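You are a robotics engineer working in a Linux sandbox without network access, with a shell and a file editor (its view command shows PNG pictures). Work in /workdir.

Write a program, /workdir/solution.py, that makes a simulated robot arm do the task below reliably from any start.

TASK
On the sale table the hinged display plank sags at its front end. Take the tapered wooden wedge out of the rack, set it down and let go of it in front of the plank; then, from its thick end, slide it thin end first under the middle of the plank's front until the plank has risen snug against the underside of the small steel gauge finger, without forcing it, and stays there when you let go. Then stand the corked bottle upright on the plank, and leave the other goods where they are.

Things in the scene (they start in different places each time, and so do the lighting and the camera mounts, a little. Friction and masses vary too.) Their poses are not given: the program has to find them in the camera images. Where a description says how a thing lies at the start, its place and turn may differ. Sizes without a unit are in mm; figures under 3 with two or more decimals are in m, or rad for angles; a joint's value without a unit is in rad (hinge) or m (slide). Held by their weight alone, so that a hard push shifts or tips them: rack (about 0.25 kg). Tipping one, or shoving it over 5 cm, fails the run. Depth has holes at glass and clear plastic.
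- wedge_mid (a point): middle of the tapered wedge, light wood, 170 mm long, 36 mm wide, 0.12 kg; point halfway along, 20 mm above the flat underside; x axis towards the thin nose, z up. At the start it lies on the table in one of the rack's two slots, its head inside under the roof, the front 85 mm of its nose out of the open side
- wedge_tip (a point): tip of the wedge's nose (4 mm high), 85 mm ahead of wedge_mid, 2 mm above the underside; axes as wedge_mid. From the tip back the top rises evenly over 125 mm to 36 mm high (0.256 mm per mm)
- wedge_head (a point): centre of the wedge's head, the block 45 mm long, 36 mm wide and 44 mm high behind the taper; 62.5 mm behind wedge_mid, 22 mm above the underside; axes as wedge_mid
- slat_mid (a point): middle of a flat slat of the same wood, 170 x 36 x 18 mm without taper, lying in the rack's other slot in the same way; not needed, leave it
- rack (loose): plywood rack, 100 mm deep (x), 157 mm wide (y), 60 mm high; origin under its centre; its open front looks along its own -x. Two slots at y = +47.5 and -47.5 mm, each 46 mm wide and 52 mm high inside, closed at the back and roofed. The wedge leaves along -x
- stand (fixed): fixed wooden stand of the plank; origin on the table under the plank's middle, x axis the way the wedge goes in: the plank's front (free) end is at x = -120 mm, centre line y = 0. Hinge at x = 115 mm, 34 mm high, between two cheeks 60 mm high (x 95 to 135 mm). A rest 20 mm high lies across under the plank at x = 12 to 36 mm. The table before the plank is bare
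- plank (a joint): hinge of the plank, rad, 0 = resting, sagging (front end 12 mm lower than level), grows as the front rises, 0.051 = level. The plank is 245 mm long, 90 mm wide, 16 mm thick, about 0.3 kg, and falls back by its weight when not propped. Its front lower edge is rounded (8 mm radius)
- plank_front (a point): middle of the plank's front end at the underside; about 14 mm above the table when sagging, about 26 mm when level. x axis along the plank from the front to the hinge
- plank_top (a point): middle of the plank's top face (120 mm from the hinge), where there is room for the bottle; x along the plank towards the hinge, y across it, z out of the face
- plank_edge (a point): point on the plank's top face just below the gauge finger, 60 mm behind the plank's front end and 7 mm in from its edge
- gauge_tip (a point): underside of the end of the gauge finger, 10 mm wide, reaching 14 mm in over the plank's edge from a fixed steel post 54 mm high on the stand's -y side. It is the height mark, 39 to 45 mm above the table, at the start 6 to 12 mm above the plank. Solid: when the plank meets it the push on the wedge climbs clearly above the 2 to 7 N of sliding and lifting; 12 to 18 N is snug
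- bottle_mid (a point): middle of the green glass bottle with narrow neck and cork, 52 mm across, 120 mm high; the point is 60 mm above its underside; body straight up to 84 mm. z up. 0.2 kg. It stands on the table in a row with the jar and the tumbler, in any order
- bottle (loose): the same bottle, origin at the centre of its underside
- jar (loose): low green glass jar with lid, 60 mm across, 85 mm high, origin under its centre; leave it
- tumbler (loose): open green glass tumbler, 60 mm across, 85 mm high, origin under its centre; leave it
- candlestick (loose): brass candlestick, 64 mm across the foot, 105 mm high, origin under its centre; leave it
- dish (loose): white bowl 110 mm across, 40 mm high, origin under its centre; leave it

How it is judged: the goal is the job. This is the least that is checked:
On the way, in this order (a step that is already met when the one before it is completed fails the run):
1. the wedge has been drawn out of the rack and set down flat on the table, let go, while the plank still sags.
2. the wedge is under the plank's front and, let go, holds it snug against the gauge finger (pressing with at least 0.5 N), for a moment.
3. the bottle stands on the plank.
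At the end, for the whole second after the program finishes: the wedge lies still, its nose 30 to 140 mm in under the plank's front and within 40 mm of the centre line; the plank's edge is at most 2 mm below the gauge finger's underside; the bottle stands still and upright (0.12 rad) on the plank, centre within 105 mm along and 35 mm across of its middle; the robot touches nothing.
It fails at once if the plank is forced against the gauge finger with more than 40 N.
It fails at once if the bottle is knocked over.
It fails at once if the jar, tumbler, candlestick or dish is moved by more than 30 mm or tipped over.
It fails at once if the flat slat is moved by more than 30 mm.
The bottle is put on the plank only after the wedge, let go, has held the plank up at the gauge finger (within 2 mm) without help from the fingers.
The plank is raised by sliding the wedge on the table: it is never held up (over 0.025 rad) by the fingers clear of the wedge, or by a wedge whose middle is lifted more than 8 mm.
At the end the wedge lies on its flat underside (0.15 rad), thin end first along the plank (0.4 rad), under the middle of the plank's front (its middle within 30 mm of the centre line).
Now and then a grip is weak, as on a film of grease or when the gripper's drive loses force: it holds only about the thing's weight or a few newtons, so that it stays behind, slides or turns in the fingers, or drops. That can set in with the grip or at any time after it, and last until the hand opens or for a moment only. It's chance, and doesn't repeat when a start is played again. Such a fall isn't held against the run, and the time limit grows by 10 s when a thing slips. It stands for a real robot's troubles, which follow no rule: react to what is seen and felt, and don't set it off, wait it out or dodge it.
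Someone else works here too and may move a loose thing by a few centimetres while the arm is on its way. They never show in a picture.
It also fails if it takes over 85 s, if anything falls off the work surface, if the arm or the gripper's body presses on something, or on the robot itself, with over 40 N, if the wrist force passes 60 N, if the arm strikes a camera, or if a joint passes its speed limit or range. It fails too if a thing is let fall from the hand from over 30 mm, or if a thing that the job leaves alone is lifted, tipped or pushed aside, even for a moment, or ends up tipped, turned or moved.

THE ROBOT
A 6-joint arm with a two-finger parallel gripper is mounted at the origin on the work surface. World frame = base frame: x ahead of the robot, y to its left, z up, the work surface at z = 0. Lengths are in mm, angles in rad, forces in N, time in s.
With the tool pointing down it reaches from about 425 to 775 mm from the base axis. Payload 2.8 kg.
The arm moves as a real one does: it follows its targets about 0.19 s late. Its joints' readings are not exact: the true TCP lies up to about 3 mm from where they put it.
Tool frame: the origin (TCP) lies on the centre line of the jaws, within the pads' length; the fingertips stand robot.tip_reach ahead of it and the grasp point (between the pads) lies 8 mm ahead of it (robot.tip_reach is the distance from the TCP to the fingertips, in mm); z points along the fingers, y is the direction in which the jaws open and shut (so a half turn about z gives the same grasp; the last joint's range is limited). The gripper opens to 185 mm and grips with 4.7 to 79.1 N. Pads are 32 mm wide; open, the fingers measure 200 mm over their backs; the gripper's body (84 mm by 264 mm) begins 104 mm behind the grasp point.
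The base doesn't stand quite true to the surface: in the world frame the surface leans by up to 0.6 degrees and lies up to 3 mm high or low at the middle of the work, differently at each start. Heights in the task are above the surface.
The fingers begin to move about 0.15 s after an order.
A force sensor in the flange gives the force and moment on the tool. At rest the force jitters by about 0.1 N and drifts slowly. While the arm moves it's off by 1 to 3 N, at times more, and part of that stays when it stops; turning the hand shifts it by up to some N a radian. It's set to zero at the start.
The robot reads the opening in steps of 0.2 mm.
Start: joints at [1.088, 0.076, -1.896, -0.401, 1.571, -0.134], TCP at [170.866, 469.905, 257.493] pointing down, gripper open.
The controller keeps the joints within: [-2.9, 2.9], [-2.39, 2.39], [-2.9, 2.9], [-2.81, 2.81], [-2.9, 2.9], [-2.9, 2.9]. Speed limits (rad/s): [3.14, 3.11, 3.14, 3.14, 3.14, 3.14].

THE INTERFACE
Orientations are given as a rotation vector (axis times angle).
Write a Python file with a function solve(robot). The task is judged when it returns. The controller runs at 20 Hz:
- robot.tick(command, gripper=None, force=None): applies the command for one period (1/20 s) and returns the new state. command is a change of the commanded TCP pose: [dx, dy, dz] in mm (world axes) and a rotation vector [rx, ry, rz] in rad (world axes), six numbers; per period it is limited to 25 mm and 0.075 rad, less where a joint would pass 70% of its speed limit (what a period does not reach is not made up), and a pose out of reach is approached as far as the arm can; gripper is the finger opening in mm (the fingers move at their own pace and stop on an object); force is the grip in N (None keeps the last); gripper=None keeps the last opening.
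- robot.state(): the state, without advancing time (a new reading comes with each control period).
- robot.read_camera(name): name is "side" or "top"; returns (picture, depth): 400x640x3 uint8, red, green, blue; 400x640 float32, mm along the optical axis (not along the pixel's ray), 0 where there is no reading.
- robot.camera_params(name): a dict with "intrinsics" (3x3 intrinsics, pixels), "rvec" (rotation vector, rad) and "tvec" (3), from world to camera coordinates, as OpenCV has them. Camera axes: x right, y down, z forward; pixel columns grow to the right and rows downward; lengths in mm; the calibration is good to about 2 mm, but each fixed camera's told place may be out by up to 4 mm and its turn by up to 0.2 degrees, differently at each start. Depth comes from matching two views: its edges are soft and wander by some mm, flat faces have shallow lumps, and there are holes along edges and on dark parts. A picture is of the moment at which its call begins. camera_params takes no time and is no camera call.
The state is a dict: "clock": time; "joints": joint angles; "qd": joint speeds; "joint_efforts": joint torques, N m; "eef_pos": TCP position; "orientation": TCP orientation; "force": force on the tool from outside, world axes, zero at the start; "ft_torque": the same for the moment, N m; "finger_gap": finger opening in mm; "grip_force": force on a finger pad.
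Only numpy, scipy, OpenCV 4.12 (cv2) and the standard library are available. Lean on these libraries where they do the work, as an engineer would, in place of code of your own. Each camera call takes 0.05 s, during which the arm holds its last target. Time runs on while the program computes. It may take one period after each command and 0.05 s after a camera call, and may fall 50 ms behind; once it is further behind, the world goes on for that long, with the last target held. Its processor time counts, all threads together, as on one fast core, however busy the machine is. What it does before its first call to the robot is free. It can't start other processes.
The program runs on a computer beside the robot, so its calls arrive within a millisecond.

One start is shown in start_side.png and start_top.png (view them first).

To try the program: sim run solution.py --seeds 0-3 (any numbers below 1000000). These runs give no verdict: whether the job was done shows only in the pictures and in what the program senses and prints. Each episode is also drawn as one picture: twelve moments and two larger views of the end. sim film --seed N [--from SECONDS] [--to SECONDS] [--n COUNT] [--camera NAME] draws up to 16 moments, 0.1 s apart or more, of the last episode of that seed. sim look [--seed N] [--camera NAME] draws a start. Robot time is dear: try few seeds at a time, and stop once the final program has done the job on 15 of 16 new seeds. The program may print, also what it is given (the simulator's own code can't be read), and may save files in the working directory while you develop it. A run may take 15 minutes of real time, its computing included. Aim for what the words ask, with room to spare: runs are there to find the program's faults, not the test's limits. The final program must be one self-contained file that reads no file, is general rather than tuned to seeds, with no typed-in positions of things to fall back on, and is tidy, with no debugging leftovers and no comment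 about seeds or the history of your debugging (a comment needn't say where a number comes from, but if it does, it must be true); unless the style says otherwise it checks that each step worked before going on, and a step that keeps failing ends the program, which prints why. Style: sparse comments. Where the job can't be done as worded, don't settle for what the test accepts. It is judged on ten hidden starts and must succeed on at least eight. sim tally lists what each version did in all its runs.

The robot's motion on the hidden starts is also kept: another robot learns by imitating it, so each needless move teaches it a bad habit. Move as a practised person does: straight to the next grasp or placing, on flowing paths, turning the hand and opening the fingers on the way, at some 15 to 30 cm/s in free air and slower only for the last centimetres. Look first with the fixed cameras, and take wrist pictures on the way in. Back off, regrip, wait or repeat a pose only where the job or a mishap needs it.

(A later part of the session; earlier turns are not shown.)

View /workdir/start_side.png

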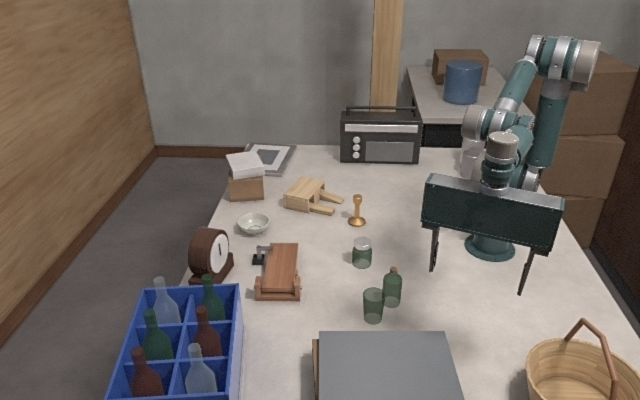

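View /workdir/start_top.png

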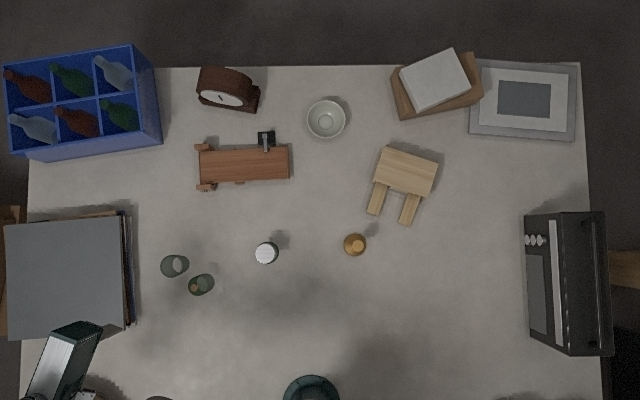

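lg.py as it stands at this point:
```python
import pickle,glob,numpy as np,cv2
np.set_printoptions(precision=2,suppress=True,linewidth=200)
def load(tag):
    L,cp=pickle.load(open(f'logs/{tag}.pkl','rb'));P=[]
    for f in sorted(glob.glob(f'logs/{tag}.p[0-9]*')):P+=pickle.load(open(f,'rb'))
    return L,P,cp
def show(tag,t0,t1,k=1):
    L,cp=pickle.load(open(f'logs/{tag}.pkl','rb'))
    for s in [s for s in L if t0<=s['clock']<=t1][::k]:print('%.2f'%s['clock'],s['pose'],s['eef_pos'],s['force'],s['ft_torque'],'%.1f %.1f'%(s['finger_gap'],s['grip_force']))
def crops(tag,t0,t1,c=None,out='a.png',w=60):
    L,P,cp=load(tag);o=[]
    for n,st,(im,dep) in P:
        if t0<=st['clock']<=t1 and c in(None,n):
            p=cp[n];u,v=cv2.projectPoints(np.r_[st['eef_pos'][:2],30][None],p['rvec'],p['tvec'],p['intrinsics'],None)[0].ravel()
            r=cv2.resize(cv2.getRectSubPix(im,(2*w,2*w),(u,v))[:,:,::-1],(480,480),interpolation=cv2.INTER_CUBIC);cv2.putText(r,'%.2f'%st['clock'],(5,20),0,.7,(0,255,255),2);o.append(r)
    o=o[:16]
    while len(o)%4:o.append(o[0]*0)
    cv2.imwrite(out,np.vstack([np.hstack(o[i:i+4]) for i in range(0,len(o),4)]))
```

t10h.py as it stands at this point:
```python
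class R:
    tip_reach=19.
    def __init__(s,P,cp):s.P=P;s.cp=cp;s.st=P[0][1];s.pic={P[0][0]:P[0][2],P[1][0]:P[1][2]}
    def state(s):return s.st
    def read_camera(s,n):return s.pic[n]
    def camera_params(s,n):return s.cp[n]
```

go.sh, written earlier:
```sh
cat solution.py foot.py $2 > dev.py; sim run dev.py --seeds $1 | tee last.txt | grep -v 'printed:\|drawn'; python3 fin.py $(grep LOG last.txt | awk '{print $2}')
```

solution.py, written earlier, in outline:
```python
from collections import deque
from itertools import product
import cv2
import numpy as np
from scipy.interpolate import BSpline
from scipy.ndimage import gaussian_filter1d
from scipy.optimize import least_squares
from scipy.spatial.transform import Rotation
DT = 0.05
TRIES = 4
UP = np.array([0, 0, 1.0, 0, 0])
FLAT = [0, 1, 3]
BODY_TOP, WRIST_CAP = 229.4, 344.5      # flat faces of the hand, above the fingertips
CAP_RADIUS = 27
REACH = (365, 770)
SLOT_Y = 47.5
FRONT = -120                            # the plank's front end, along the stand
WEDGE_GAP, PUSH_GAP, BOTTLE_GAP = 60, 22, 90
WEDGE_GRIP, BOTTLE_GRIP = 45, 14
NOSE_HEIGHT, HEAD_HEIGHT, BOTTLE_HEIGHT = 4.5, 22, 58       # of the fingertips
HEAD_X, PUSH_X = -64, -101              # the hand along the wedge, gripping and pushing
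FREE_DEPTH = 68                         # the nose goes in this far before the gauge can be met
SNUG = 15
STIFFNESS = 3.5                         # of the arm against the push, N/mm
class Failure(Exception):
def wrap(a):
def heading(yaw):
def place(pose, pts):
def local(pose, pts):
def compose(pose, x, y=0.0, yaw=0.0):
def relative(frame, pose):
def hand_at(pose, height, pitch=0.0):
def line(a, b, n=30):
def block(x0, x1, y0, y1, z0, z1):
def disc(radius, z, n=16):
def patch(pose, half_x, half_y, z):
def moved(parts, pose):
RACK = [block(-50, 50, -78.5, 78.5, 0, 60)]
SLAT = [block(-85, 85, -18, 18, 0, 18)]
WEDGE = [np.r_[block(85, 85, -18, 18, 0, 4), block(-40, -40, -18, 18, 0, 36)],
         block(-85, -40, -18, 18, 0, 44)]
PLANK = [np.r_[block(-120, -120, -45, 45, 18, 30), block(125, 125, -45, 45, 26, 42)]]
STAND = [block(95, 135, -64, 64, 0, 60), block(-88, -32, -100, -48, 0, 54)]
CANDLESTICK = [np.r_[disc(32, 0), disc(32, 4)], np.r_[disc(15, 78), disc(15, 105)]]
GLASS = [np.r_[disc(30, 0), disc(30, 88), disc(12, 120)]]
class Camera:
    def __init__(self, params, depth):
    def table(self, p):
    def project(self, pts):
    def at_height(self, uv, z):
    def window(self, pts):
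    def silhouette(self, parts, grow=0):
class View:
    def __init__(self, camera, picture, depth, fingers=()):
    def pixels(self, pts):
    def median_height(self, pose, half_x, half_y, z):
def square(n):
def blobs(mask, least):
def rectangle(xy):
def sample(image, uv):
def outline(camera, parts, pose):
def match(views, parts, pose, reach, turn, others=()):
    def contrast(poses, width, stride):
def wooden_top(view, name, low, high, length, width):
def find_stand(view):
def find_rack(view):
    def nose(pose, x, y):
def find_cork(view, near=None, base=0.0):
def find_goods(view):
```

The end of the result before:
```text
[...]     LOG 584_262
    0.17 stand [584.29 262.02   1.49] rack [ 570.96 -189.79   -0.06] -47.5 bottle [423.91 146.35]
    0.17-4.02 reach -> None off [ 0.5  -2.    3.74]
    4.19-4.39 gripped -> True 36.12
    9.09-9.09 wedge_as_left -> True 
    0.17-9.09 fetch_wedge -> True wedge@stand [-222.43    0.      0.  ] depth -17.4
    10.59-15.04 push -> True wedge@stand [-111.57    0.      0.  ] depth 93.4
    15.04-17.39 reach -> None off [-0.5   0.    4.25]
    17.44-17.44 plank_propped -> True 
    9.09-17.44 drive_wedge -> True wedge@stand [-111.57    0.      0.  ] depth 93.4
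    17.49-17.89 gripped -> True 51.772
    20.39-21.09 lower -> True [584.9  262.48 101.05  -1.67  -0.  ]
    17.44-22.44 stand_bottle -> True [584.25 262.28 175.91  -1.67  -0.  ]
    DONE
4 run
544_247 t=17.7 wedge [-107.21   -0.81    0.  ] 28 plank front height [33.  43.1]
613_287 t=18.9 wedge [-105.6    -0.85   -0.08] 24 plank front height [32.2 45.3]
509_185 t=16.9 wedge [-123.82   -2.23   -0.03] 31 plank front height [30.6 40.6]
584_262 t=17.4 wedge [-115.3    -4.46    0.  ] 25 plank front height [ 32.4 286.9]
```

```bash
cd /workdir; python3 -c "
from lg import *
show('509_185',10.2,15,2)"; sed -i 's/x==546/abs(x-545)<3/; s/x==614/abs(x-613)<3/; s/x==585/abs(x-584)<3/' inj.py; sh go.sh 0,1,5 inj.py
```

```text
10.20 [462.83 -93.64  22.    -1.74   0.  ] [458.32 -93.92  40.33] [-3.56  1.61 -0.5 ] [-0.04 -0.06 -0.03] 35.9 44.8
10.30 [462.94 -92.96  22.18  -1.74   0.  ] [458.19 -94.02  40.33] [-3.21  1.7  -0.53] [-0.03 -0.1  -0.02] 35.9 44.8
10.40 [463.85 -87.6   22.69  -1.74   0.  ] [458.02 -93.98  40.35] [-3.53  1.6  -1.23] [-0.06 -0.06 -0.02] 35.9 44.8
10.50 [465.01 -80.7   22.7   -1.74   0.  ] [458.   -92.88  40.58] [-4.01  0.65 -1.59] [-0.18  0.   -0.01] 35.9 44.8
10.60 [466.18 -73.8   22.7   -1.74   0.  ] [458.95 -87.9   40.94] [-4.01  0.71 -1.49] [-0.14 -0.02  0.  ] 35.9 44.8
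10.70 [467.34 -66.9   22.7   -1.74   0.  ] [460.19 -80.96  41.11] [-3.32  1.68 -1.47] [-0.11 -0.01 -0.  ] 35.9 44.8
10.80 [468.51 -59.99  22.7   -1.74   0.  ] [461.42 -73.58  41.17] [-4.01  0.81 -1.05] [-0.1  -0.01 -0.01] 35.9 44.8
10.90 [469.67 -53.09  22.7   -1.74   0.  ] [462.44 -66.25  41.11] [-3.67  0.81 -0.94] [-0.1  -0.03 -0.  ] 35.9 44.8
11.00 [470.83 -46.19  22.7   -1.74   0.  ] [463.26 -59.04  40.98] [-3.73  0.83 -1.51] [-0.08 -0.03  0.  ] 35.9 44.8
11.10 [472.   -39.29  22.7   -1.74   0.  ] [463.86 -51.94  40.79] [-4.24  1.11 -1.23] [-0.08 -0.03 -0.01] 35.9 44.8
11.20 [473.16 -32.38  22.7   -1.74   0.  ] [464.5  -44.96  40.71] [-3.92  0.36  2.57] [-0.28 -0.07 -0.02] 35.9 44.8
11.30 [474.33 -25.48  22.7   -1.74   0.  ] [465.61 -38.08  40.77] [-4.09  1.19 -0.91] [-0.05 -0.03  0.01] 35.8 45.0
11.40 [475.49 -18.58  22.7   -1.74   0.  ] [467.42 -31.41  41.29] [-4.27 -0.35 -1.34] [-0.37  0.01  0.02] 35.8 45.0
11.50 [476.43 -13.04  22.7   -1.74   0.  ] [469.28 -24.71  41.89] [-4.28 -0.4  -1.87] [-0.36 -0.01  0.02] 35.8 45.0
11.60 [476.55 -12.29  22.7   -1.74   0.  ] [470.8  -18.53  42.38] [-4.19  0.39 -1.93] [-0.31  0.01  0.01] 35.8 45.0
11.70 [476.55 -12.29  22.7   -1.74   0.  ] [471.65 -14.9   42.66] [-4.    0.21 -1.84] [-0.29  0.01  0.02] 35.8 45.0
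11.80 [476.55 -12.29  22.7   -1.74   0.  ] [471.94 -13.66  42.75] [-4.15  0.17 -1.6 ] [-0.32  0.05  0.02] 35.8 45.0
11.90 [476.55 -12.29  22.7   -1.74   0.  ] [471.99 -13.37  42.57] [-3.96 -0.27 -1.03] [-0.28  0.03  0.02] 35.8 45.0
12.00 [476.55 -12.29  22.7   -1.74   0.  ] [471.94 -13.3   42.24] [-3.29 -0.02 -1.05] [-0.24 -0.1  -0.02] 35.8 45.0
12.15 [476.65 -11.69  22.7   -1.74   0.  ] [471.89 -13.24  41.97] [-3.05  0.03 -0.99] [-0.26 -0.18 -0.06] 35.8 45.0
12.25 [476.85 -10.51  22.7   -1.74   0.  ] [471.86 -12.97  41.87] [-3.5  -0.39 -1.17] [-0.33 -0.05 -0.01] 35.8 45.0
12.35 [477.05  -9.33  22.7   -1.74   0.  ] [471.84 -12.1   41.73] [-3.49 -0.43 -1.19] [-0.31 -0.04 -0.  ] 35.8 45.0
12.45 [477.25  -8.14  22.7   -1.74   0.  ] [471.97 -10.97  41.68] [-3.81 -0.34 -1.26] [-0.31 -0.01  0.01] 35.8 45.0
12.55 [477.45  -6.96  22.7   -1.74   0.  ] [472.19  -9.77  41.69] [-3.9  -0.58 -1.47] [-0.3  -0.01  0.01] 35.8 45.0
12.65 [477.65  -5.78  22.7   -1.74   0.  ] [472.4   -8.58  41.71] [-4.15 -0.45 -1.31] [-0.3  -0.02  0.02] 35.8 45.0
12.75 [477.85  -4.59  22.7   -1.74   0.  ] [472.61  -7.41  41.72] [-3.88 -0.24 -1.36] [-0.31 -0.02  0.01] 35.8 45.0
12.85 [478.05  -3.41  22.7   -1.74   0.  ] [472.81  -6.23  41.73] [-4.32 -0.13 -1.14] [-0.31 -0.02  0.01] 35.8 45.0
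12.95 [478.25  -2.23  22.7   -1.74   0.  ] [473.01  -5.05  41.74] [-3.97 -0.57 -1.43] [-0.3  -0.01  0.02] 35.8 45.0
13.05 [478.45  -1.04  22.7   -1.74   0.  ] [473.21  -3.88  41.75] [-3.92 -0.01 -1.6 ] [-0.31 -0.01  0.01] 35.8 45.0
13.15 [478.65   0.14  22.7   -1.74   0.  ] [473.42  -2.69  41.77] [-3.91 -0.29 -1.49] [-0.3  -0.02  0.01] 35.8 45.0
13.25 [478.85   1.32  22.7   -1.74   0.  ] [473.62  -1.52  41.78] [-4.36  0.02 -1.28] [-0.31 -0.01  0.01] 35.8 45.0
13.35 [479.05   2.51  22.7   -1.74   0.  ] [473.82  -0.33  41.79] [-4.17 -0.29 -1.94] [-0.3  -0.01 -0.  ] 35.8 45.0
13.45 [479.25   3.69  22.7   -1.74   0.  ] [474.02   0.85  41.8 ] [-4.45 -0.53 -1.8 ] [-0.36 -0.01  0.02] 35.8 45.0
13.55 [479.45   4.87  22.7   -1.74   0.  ] [474.17   1.95  41.76] [-4.5  -1.06 -2.15] [-0.5  -0.    0.01] 35.8 45.0
13.65 [479.65   6.06  22.7   -1.74   0.  ] [474.43   3.07  41.86] [-5.46 -1.29  0.22] [-0.59  0.34  0.06] 35.8 45.0
13.75 [479.85   7.24  22.7   -1.74   0.  ] [474.65   4.28  41.93] [-5.53 -1.27 -0.05] [-0.58  0.34  0.08] 35.8 45.0
13.85 [480.05   8.42  22.7   -1.74   0.  ] [474.87   5.5   42.01] [-5.51 -1.69 -0.12] [-0.59  0.36  0.06] 35.8 45.0
13.95 [480.25   9.61  22.7   -1.74   0.  ] [475.1    6.72  41.96] [-5.58 -1.17  0.67] [-0.54  0.37  0.07] 35.8 45.0
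14.05 [480.43  10.72  22.7   -1.74   0.  ] [475.3    7.12  41.96] [-6.8  -6.56  2.16] [-1.6   0.7   0.15] 35.8 45.0
14.15 [480.43  10.72  22.7   -1.74   0.  ] [475.39   7.31  41.96] [-7.89 -9.43  2.58] [-2.05  0.9   0.19] 35.8 45.0
14.25 [480.49  11.08  22.7   -1.74   0.  ] [475.42   7.4   41.95] [ -8.76 -10.9    3.48] [-2.28  1.12  0.28] 35.8 45.0
14.35 [480.62  11.84  22.7   -1.74   0.  ] [475.44   7.46  41.96] [ -9.23 -12.03   3.41] [-2.45  1.14  0.3 ] 35.8 45.0
14.45 [480.62  11.84  22.7   -1.74   0.  ] [475.47   7.55  41.96] [ -9.03 -13.3    2.82] [-2.67  1.13  0.27] 35.8 45.0
14.55 [480.62  11.84  22.7   -1.74   0.  ] [475.49   7.61  41.96] [ -9.5  -14.23   2.66] [-2.82  1.17  0.29] 35.8 45.0
14.65 [480.62  11.84  22.7   -1.74   0.  ] [475.49   7.62  41.96] [ -9.63 -14.23   3.33] [-2.79  1.24  0.32] 35.8 45.0
14.75 [480.62  11.84  22.7   -1.74   0.  ] [475.95  10.39  42.02] [-3.61  1.23 -0.15] [ 0.01 -0.02 -0.  ] 47.5 0.0
14.85 [480.62  11.84  23.61  -1.74   0.  ] [475.94  11.13  41.96] [-4.01  1.06 -0.34] [-0.03 -0.02 -0.  ] 58.3 0.0
15.00 [480.62  11.84  35.9   -1.74   0.  ] [474.92  11.58  41.19] [-3.92  1.27 -0.56] [-0.04 -0.04 -0.  ] 59.9 0.0
seed 0: ran (12.17 s, 0.07 s of it while the program computed)
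  peaks (forces smoothed over 0.04 s; joint_speed as a share of its limit): {'wrist_N': 2.32, 'joint_speed': 0.39}
    Stopped: the wedge is not to be seen
    LOG 544_247
    0.17 stand [544.86 248.     1.38] rack [ 535.52 -212.13    0.05] -47.5 bottle [368.79 226.32]
    0.17-4.12 reach -> None off [-5.   -0.5  -0.64]
    4.22-4.53 gripped -> True 35.776
    6.78 INJECT dropw
    7.08-7.12 wedge_slipped -> True 
    7.33-7.38 wedge_slipped -> True 
    7.53-7.53 wedge_slipped -> True 
seed 1: ran (49.75 s, 0.5 s of it while the program computed)
  peaks (forces smoothed over 0.04 s; joint_speed as a share of its limit): {'wrist_N': 16.14, 'joint_speed': 0.37}
    LOG 613_287
    0.17 stand [613.2  287.07   1.76] rack [ 545.6  -266.45    0.2 ] 47.5 bottle [418.59 162.65]
    0.17-3.97 reach -> None off [ 3.   -4.5   0.27]
    4.14-4.34 gripped -> True 35.776
    4.59 INJECT stay
    5.39-5.44 wedge_slipped -> True 
    5.74-5.89 lower -> False [ 366.66 -246.95    9.98    0.3    -0.  ]
    5.89-8.49 refind_wedge -> None wedge@stand [-471.65  273.72    1.66] depth -358.9
    0.17-8.49 fetch_wedge -> False wedge@stand [-471.65  273.72    1.66] depth -358.9
    8.49-10.39 reach -> None off [ 3.4  -4.6   0.63]
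    10.57-10.77 gripped -> True 36.12
    11.47-11.47 bumped -> True [ -4.27   0.05 -11.33]
    12.02-12.17 lower -> False [ 408.66 -232.65    8.78    0.25    0.  ]
    12.17-14.57 refind_wedge -> None wedge@stand [-474.34  317.38    1.64] depth -360.4
    8.49-14.57 fetch_wedge -> False wedge@stand [-474.34  317.38    1.64] depth -360.4
    14.57-16.52 reach -> None off [ 3.   -5.    0.53]
    16.71-16.91 gripped -> True 36.12
    17.46-17.46 wedge_slipped -> True 
    18.06-20.46 refind_wedge -> None wedge@stand [-467.02  326.9     1.57] depth -347.3
    14.57-20.46 fetch_wedge -> False wedge@stand [-467.02  326.9     1.57] depth -347.3
    20.46-22.31 reach -> None off [ 3.   -5.    0.47]
    22.50-22.70 gripped -> True 35.948
    26.65-26.65 wedge_as_left -> True 
    20.46-26.65 fetch_wedge -> True wedge@stand [-216.02   -0.      0.  ] depth -11.0
    27.90-33.05 push -> True wedge@stand [-104.17    0.      0.  ] depth 100.8
    33.05-35.65 reach -> None off [ 2.   -5.   -0.49]
    35.70-35.70 plank_propped -> True 
    26.65-35.70 drive_wedge -> True wedge@stand [-104.17    0.      0.  ] depth 100.8
    35.75-36.15 gripped -> True 51.428000000000004
    36.15 INJECT stayb
    37.55-38.10 lower -> True [468.8  208.13 110.38  -1.57   0.  ]
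    41.55 top sees bottle [418.59 162.65] -> [443.61 191.09]
    35.70-41.55 stand_bottle -> False [448.83 -36.01 181.07  -1.56  -0.  ]
    41.55-43.40 reach -> None off [ 2.   -5.    0.39]
    43.45-43.85 gripped -> True 51.6
    46.30-46.95 lower -> True [613.73 287.9  102.45  -1.59  -0.  ]
    41.55-48.35 stand_bottle -> True [612.89 287.63 177.08  -1.59  -0.  ]
    DONE
seed 5: ran (30.63 s, 0.38 s of it while the program computed)
  peaks (forces smoothed over 0.04 s; joint_speed as a share of its limit): {'wrist_N': 17.75, 'joint_speed': 0.39}
    Stopped: the bottle has fallen over
    LOG 584_262
    0.22 stand [584.29 262.02   1.49] rack [ 570.96 -189.79   -0.06] -47.5 bottle [423.91 146.35]
    0.22-4.12 reach -> None off [ 0.   -1.    3.46]
    4.31-4.51 gripped -> True 36.12
    6.51 INJECT drop
    6.81-6.86 wedge_slipped -> True 
    7.06-7.11 wedge_slipped -> True 
    7.16-7.16 wedge_slipped -> True 
    7.76-10.51 refind_wedge -> None wedge@stand [-490.4   102.55    0.58] depth -299.2
    0.22-10.51 fetch_wedge -> False wedge@stand [-490.4   102.55    0.58] depth -299.2
    10.51-12.21 reach -> None off [1.5  0.5  4.15]
    12.48-12.58 gripped -> True 35.948
    15.48-15.48 wedge_as_left -> True 
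    10.51-15.48 fetch_wedge -> True wedge@stand [-215.35   -0.      0.  ] depth -10.3
    16.68-20.83 push -> True wedge@stand [-114.23   -0.      0.  ] depth 90.8
    20.83-23.18 reach -> None off [0.   0.5  3.72]
    23.23-23.23 plank_propped -> True 
    15.48-23.23 drive_wedge -> True wedge@stand [-114.23   -0.      0.  ] depth 90.8
    23.28-23.68 gripped -> True 51.772
    24.93 INJECT dropb
    25.33-25.33 bumped -> True [-1.29  1.73 12.26]
3 run
544_247 t=10.8 wedge [-83.17  36.19   0.01] -1 plank front height [33.  31.1]
613_287 t=35.6 wedge [-103.37    2.7     0.03] 24 plank front height [32.2 44.4]
584_262 t=23.2 wedge [-115.06   -3.2    -0.02] 27 plank front height [ 32.4 288.9]
```

```bash
cd /workdir; python3 -c "
from lg import *
def full(tag,ts,c,ctr,w=75):
    L,P,cp=load(tag);o=[];P=[p for p in P if p[0]==c]
    for t in ts:
        n,st,(im,dep)=min(P,key=lambda p:abs(p[1]['clock']-t));p=cp[n];u,v=cv2.projectPoints(np.array([ctr],float),p['rvec'],p['tvec'],p['intrinsics'],None)[0].ravel()
        r=cv2.resize(cv2.getRectSubPix(im,(2*w,2*w),(u,v))[:,:,::-1],(480,480),interpolation=cv2.INTER_CUBIC);cv2.putText(r,tag+' %.2f'%st['clock'],(5,20),0,.7,(0,255,255),2);o.append(r)
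    return np.hstack(o)
cv2.imwrite('a.png',np.vstack([full('544_247',(6.8,7.1,7.4,11),'top',(450,-150,0)),full('613_287',(8.5,14.5,20.4,41.5),'top',(450,-200,0)),full('584_262',(7.1,10.5,23,30),'top',(480,0,0),120)]))
show('613_287',10.7,11.7);show('584_262',24.8,26.5,2)"; sim film --seed 5 --from 24.8 --to 27 --n 12 --camera side
```

View /workdir/a.png

```text
10.72 [ 450.57 -221.67    4.5     0.27    0.  ] [ 454.75 -226.23   26.47] [-5.16 -0.53  1.85] [-0.01  0.02 -0.06] 36.1 44.3
10.77 [ 450.57 -221.67    4.5     0.27    0.  ] [ 454.79 -226.24   26.46] [-5.72 -0.76  2.75] [ 0.03  0.19 -0.04] 36.1 44.3
10.82 [ 449.76 -221.96    4.79    0.27    0.  ] [ 454.82 -226.25   26.46] [-5.94 -0.57  3.56] [ 0.05  0.23 -0.02] 36.1 44.3
10.92 [ 445.98 -223.36    6.09    0.27    0.  ] [ 454.77 -226.2    26.46] [-3.88 -1.35  3.18] [-0.11 -0.24 -0.04] 36.1 44.3
10.97 [ 439.12 -225.99    7.43    0.26    0.  ] [ 454.6  -226.08   26.45] [-2.8  -1.78  6.78] [-0.19 -0.48 -0.02] 36.1 44.3
11.02 [ 434.08 -227.98    7.5     0.26    0.  ] [ 453.73 -225.99   26.45] [-0.67 -0.86  8.06] [-0.02 -0.82 -0.07] 36.1 44.2
11.07 [ 429.01 -229.94    7.5     0.26    0.  ] [ 450.84 -226.45   26.48] [-1.87 -0.69  5.82] [-0.12 -0.64 -0.07] 36.1 44.2
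11.17 [ 421.15 -232.3     7.5     0.25    0.  ] [ 442.05 -228.51   26.56] [-3.36 -0.57  4.69] [-0.02 -0.36 -0.  ] 36.1 44.3
11.22 [ 413.17 -234.37    7.51    0.25    0.  ] [ 437.85 -229.78   26.62] [-3.42 -0.    1.55] [ 0.03 -0.3  -0.01] 36.1 44.3
11.27 [ 408.56 -235.53    7.86    0.25    0.  ] [ 432.9  -231.49   26.73] [-3.46 -0.43 -0.42] [ 0.01 -0.21 -0.01] 36.1 44.3
11.32 [ 405.89 -236.09    9.49    0.25    0.  ] [ 426.98 -233.48   26.9 ] [-4.4   0.5  -0.36] [-0.02 -0.09 -0.02] 36.1 44.3
11.42 [ 402.83 -236.3    15.63    0.23    0.  ] [ 415.89 -236.7    27.71] [-5.47 -0.8  -2.04] [-0.06  0.11 -0.01] 36.1 44.3
11.47 [ 399.88 -235.88   24.78    0.2     0.  ] [ 412.34 -237.77   28.83] [-4.95 -0.81 -3.27] [-0.02  0.09 -0.01] 36.1 44.3
11.52 [ 408.68 -233.04    7.97    0.25    0.  ] [ 410.2  -239.12   32.12] [-5.14 -1.51 -2.2 ] [-0.08  0.05  0.  ] 36.1 44.3
11.57 [ 408.68 -233.04    7.97    0.25    0.  ] [ 409.65 -240.24   36.37] [-6.72 -1.31  0.81] [-0.1   0.16 -0.02] 36.1 44.3
11.62 [ 408.68 -233.04    7.97    0.25    0.  ] [ 409.82 -240.42   37.09] [-6.35 -0.99 -1.43] [-0.06  0.09 -0.02] 36.1 44.3
11.67 [ 408.68 -233.04    7.97    0.25    0.  ] [ 409.58 -239.83   35.45] [-5.64 -1.24 -1.4 ] [-0.02  0.03 -0.02] 36.1 44.3
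24.83 [547.41 209.9  127.43  -1.67   0.  ] [514.63 180.63 145.27] [ 3.13 -7.3  -1.66] [-0.5  -0.23 -0.28] 51.3 14.0
24.93 [561.46 229.33 127.99  -1.67   0.  ] [532.18 195.97 146.1 ] [ 2.77 -6.9  -1.61] [-0.48 -0.2  -0.28] 51.3 14.0
25.03 [573.24 246.02 128.23  -1.67   0.  ] [547.49 213.71 146.34] [ 3.26 -6.63 -1.99] [-0.44 -0.22 -0.29] 51.3 14.0
25.13 [581.03 257.26 125.89  -1.67   0.  ] [561.34 231.61 147.11] [ 3.19 -6.72  0.99] [-0.39 -0.21 -0.29] 53.0 0.0
25.23 [583.98 261.58 121.94  -1.67   0.  ] [572.33 246.6  147.02] [ 3.6  -5.95  0.36] [-0.37 -0.23 -0.29] 53.8 0.0
25.33 [584.28 262.02 116.78  -1.67   0.  ] [579.62 256.74 145.75] [ 1.76 -4.71 10.83] [-0.06  0.44 -0.25] 50.2 14.2
25.43 [579.67 256.43 125.99  -1.67   0.  ] [582.63 261.85 144.53] [ 1.9 -2.3 17. ] [ 0.62  0.4  -0.3 ] 50.4 14.6
25.53 [579.67 256.43 125.99  -1.67   0.  ] [582.09 261.54 145.04] [ 3.98 -6.73  2.61] [-0.47 -0.47 -0.29] 50.4 14.1
25.63 [579.67 256.43 125.99  -1.67   0.  ] [580.22 260.96 145.18] [ 3.7  -6.28  1.4 ] [-0.45 -0.37 -0.28] 50.4 14.0
25.73 [579.67 256.43 125.99  -1.67   0.  ] [579.21 260.2  145.39] [ 3.57 -6.14  0.63] [-0.45 -0.31 -0.29] 50.4 13.9
25.83 [579.67 256.43 125.99  -1.67   0.  ] [579.12 259.09 145.56] [ 3.06 -6.24 -0.35] [-0.45 -0.2  -0.27] 50.4 13.9
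25.93 [579.67 256.43 125.99  -1.67   0.  ] [579.23 258.25 145.7 ] [ 2.79 -5.97 -0.92] [-0.44 -0.15 -0.27] 50.4 13.8
26.03 [579.67 256.43 125.99  -1.67   0.  ] [579.46 257.66 145.89] [ 3.03 -5.93 -1.08] [-0.43 -0.19 -0.27] 50.4 13.8
26.13 [579.67 256.43 125.99  -1.67   0.  ] [579.65 257.41 146.22] [ 3.32 -5.72  0.15] [-0.41 -0.19 -0.27] 61.9 0.0
26.23 [579.67 256.43 125.99  -1.67   0.  ] [579.73 257.29 146.4 ] [ 3.23 -5.9  -0.09] [-0.41 -0.18 -0.26] 79.8 0.0
26.33 [579.67 256.43 126.86  -1.67   0.  ] [579.8  257.13 146.44] [ 3.24 -6.02 -0.2 ] [-0.41 -0.19 -0.27] 88.8 0.0
26.43 [579.67 256.43 133.45  -1.67   0.  ] [579.44 256.98 146.47] [ 3.28 -5.91 -0.59] [-0.39 -0.21 -0.27] 89.8 0.0
picture: /workdir/pics/part_1_5.png
```

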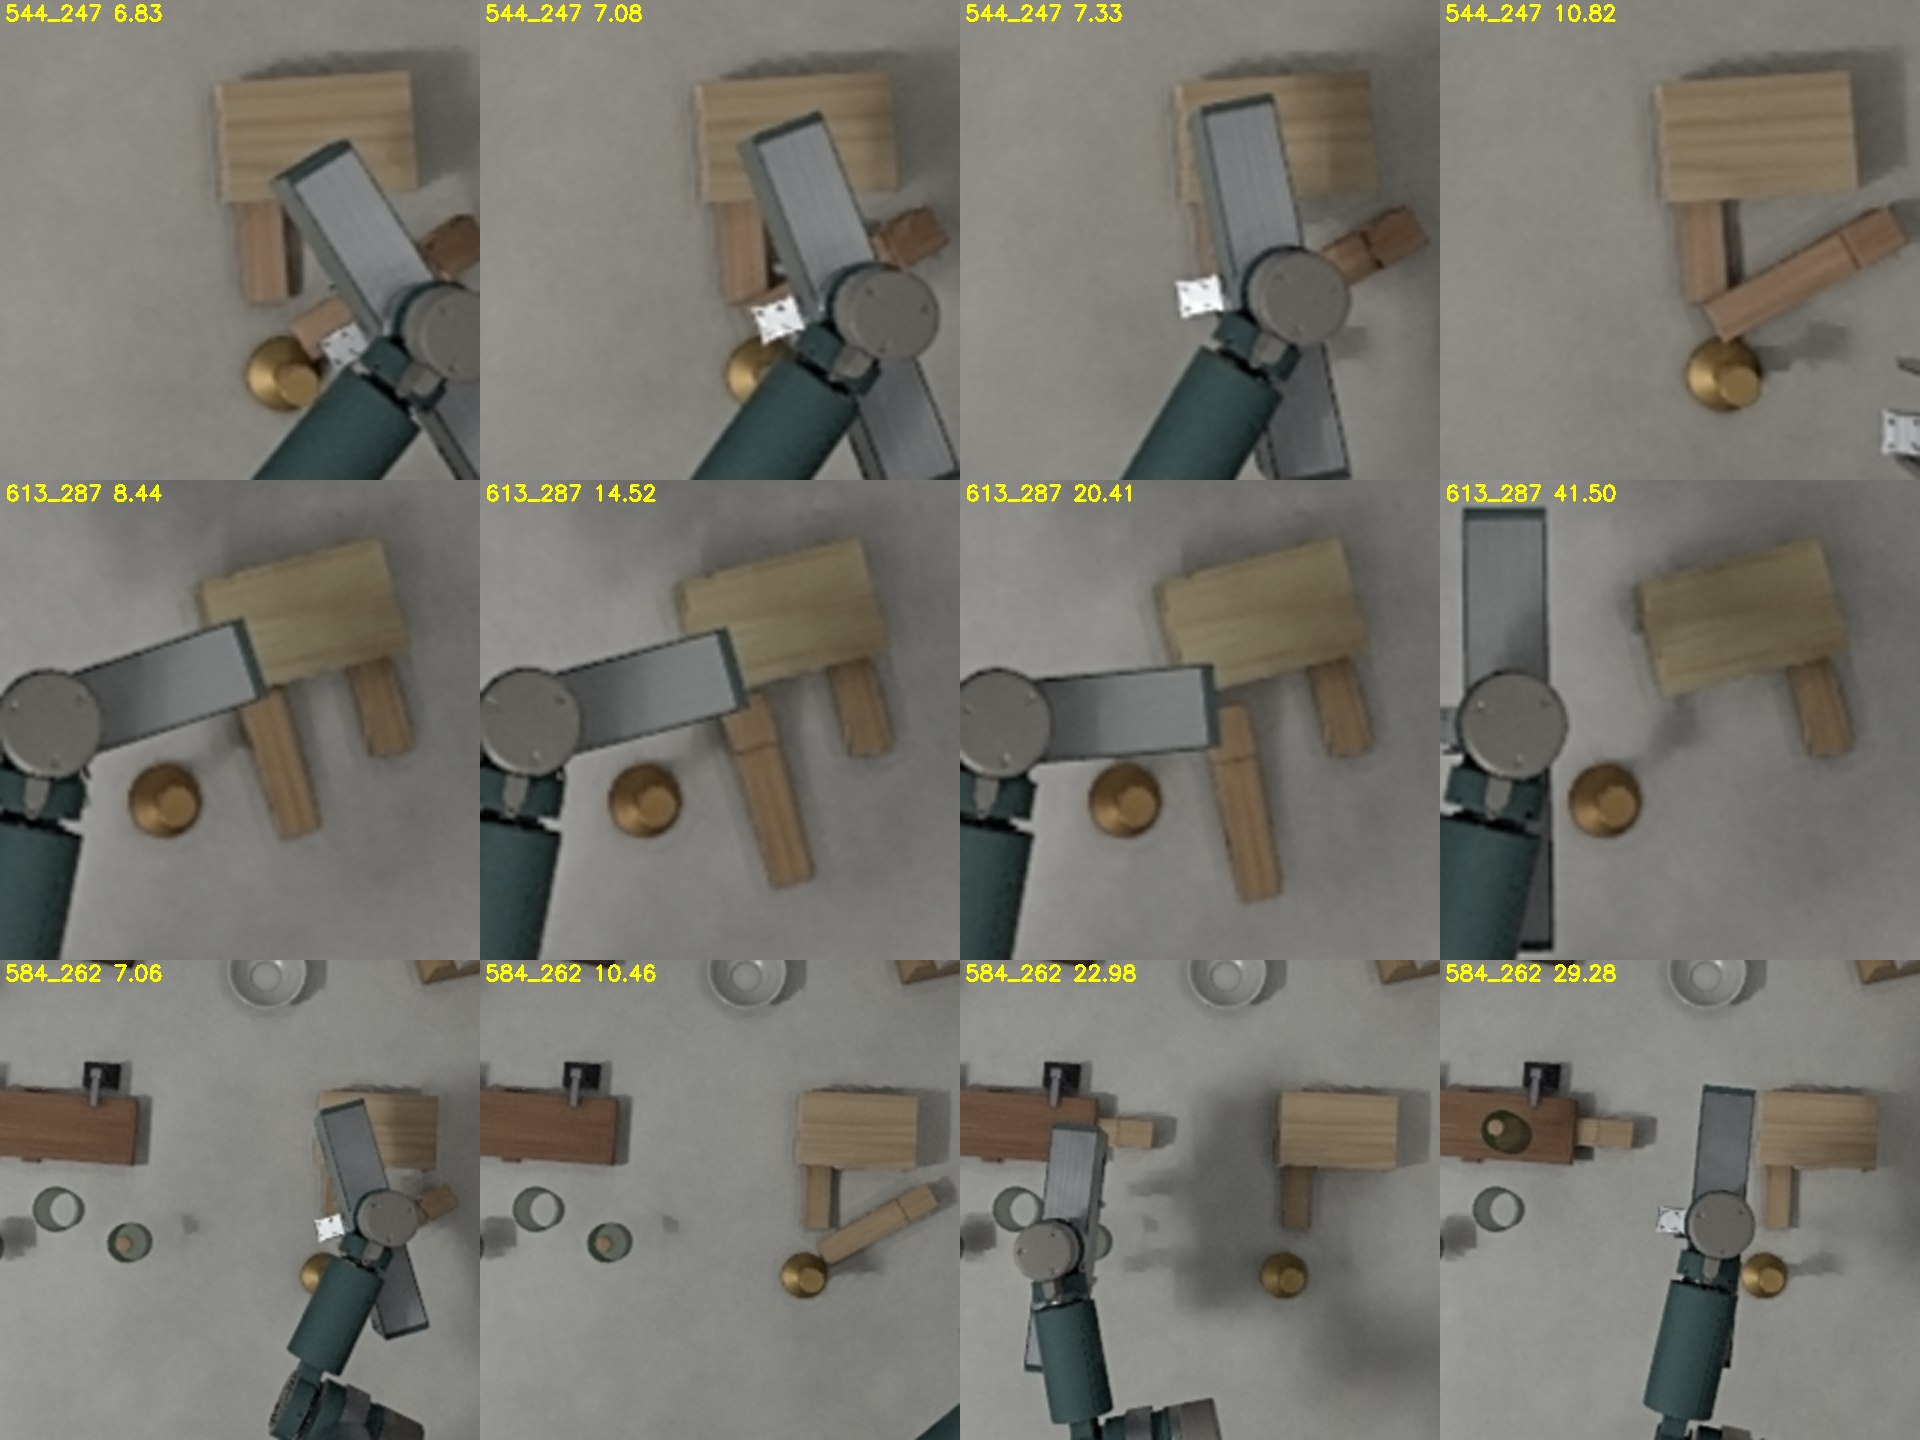

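```bash
cd /workdir; cat > t16.py <<'E'
from lg import *
from solution import *
from t10h import R
show('613_287',16.6,17.7)
L,P,cp=load('544_247');r=R(P,cp);sc=Scene(r);view=View(sc.cameras['top'],*P[-1][2])
others = sc.woodwork() + [place((*p, 0), GLASS[0]) for p in (sc.bottle, *sc.goods.values())]
mask = (view.wood > 0.12) & (abs(view.height - 25) < 32) & ~view.camera.silhouette(others, 2)
for blob in blobs(cv2.morphologyEx(np.uint8(mask), cv2.MORPH_OPEN, square(3)), 200):
    p=view.points[blob];pose,l,w=rectangle(p[:,:2]);print(pose,l,w,np.polyfit(local(pose,p)[:,0],p[:,2],1),[match([view],WEDGE,compose(pose,0,0,a),20,.15,sc.woodwork()) for a in(0,np.pi)])
E
python3 t16.py
```

```text
16.76 [ 408.23 -232.64    4.5     0.26    0.  ] [ 412.44 -237.54   27.21] [-5.24 -0.76  0.5 ] [-0.02  0.   -0.02] 49.7 0.0
16.81 [ 408.23 -232.64    4.5     0.26    0.  ] [ 412.35 -237.56   27.04] [-5.27 -0.61  0.59] [-0.03  0.   -0.02] 41.1 0.0
16.86 [ 408.23 -232.64    4.5     0.26    0.  ] [ 412.32 -237.61   26.97] [-5.78  0.04  3.14] [ 0.09  0.15 -0.05] 36.1 44.4
16.91 [ 408.23 -232.64    4.5     0.26    0.  ] [ 412.34 -237.62   26.96] [-6.2  -0.06  4.  ] [ 0.09  0.26 -0.05] 36.1 44.4
16.96 [ 407.82 -233.35    4.76    0.26    0.  ] [ 412.35 -237.64   26.95] [-6.37  0.07  5.43] [ 0.16  0.33 -0.03] 36.1 44.4
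17.06 [ 405.93 -236.08    6.41    0.26    0.  ] [ 412.22 -237.8    26.9 ] [-4.87 -0.27  1.25] [ 0.04 -0.06 -0.01] 35.9 19.0
17.11 [ 402.78 -238.05   12.13    0.24    0.  ] [ 411.97 -238.22   26.9 ] [-4.45  0.21  1.39] [ 0.09 -0.12 -0.01] 35.9 10.2
17.16 [ 400.65 -238.81   18.56    0.23    0.  ] [ 410.99 -239.05   26.87] [-3.65 -0.26  0.4 ] [-0.05 -0.19 -0.01] 35.9 9.5
17.21 [ 398.82 -239.15   26.8     0.22    0.  ] [ 408.48 -239.69   27.49] [-4.83 -0.01 -2.72] [-0.03 -0.04 -0.01] 35.9 9.4
17.31 [ 397.13 -238.44   41.97    0.19    0.  ] [ 404.31 -241.71   35.63] [-4.85 -0.96 -1.97] [-0.04  0.02 -0.02] 35.9 9.4
17.36 [ 397.3  -236.03   57.43    0.16    0.  ] [ 403.04 -242.5    41.14] [-4.19 -2.1  -2.3 ] [-0.15 -0.08 -0.01] 35.9 9.4
17.41 [ 398.44 -233.55   67.01    0.14    0.  ] [ 400.64 -241.69   47.35] [-5.31 -2.14 -3.04] [-0.2  -0.04 -0.  ] 35.8 9.4
17.46 [ 400.32 -230.47   75.81    0.11    0.  ] [ 398.35 -239.97   55.71] [-5.13  0.05 -0.72] [ 0.06 -0.   -0.02] 28.9 0.0
17.51 [ 401.93 -228.13   81.1     0.09    0.  ] [ 397.6  -239.17   66.08] [-6.17 -1.04 -1.43] [-0.04  0.08 -0.03] 11.5 0.0
17.56 [ 402.8  -226.92   83.52    0.08    0.  ] [ 398.48 -238.49   76.86] [-6.   -0.21 -0.17] [-0.05  0.05 -0.03] 4.0 0.0
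17.61 [ 402.8  -226.92   83.52    0.08    0.  ] [ 400.13 -237.47   86.39] [-6.75 -0.45  1.12] [-0.04  0.02 -0.03] 1.4 0.0
17.66 [ 402.8  -226.92   83.52    0.08    0.  ] [ 401.63 -236.28   93.57] [-6.12 -0.3   1.05] [-0.01 -0.02 -0.03] 0.5 0.0
[ 822.8  -338.9     1.21] 251.98277282714844 116.1636734008789 [-0.03 30.28] [(array([ 808.72, -342.46,    1.5 ]), -1), (array([ 826.  , -337.66,    4.63]), -1)]
[ 421.58 -256.34    2.05] 185.1917724609375 44.17185592651367 [-0.09 31.87] [(array([ 420.33, -254.07,    2.08]), 56), (array([ 424.75, -261.01,    5.17]), 53)]
```

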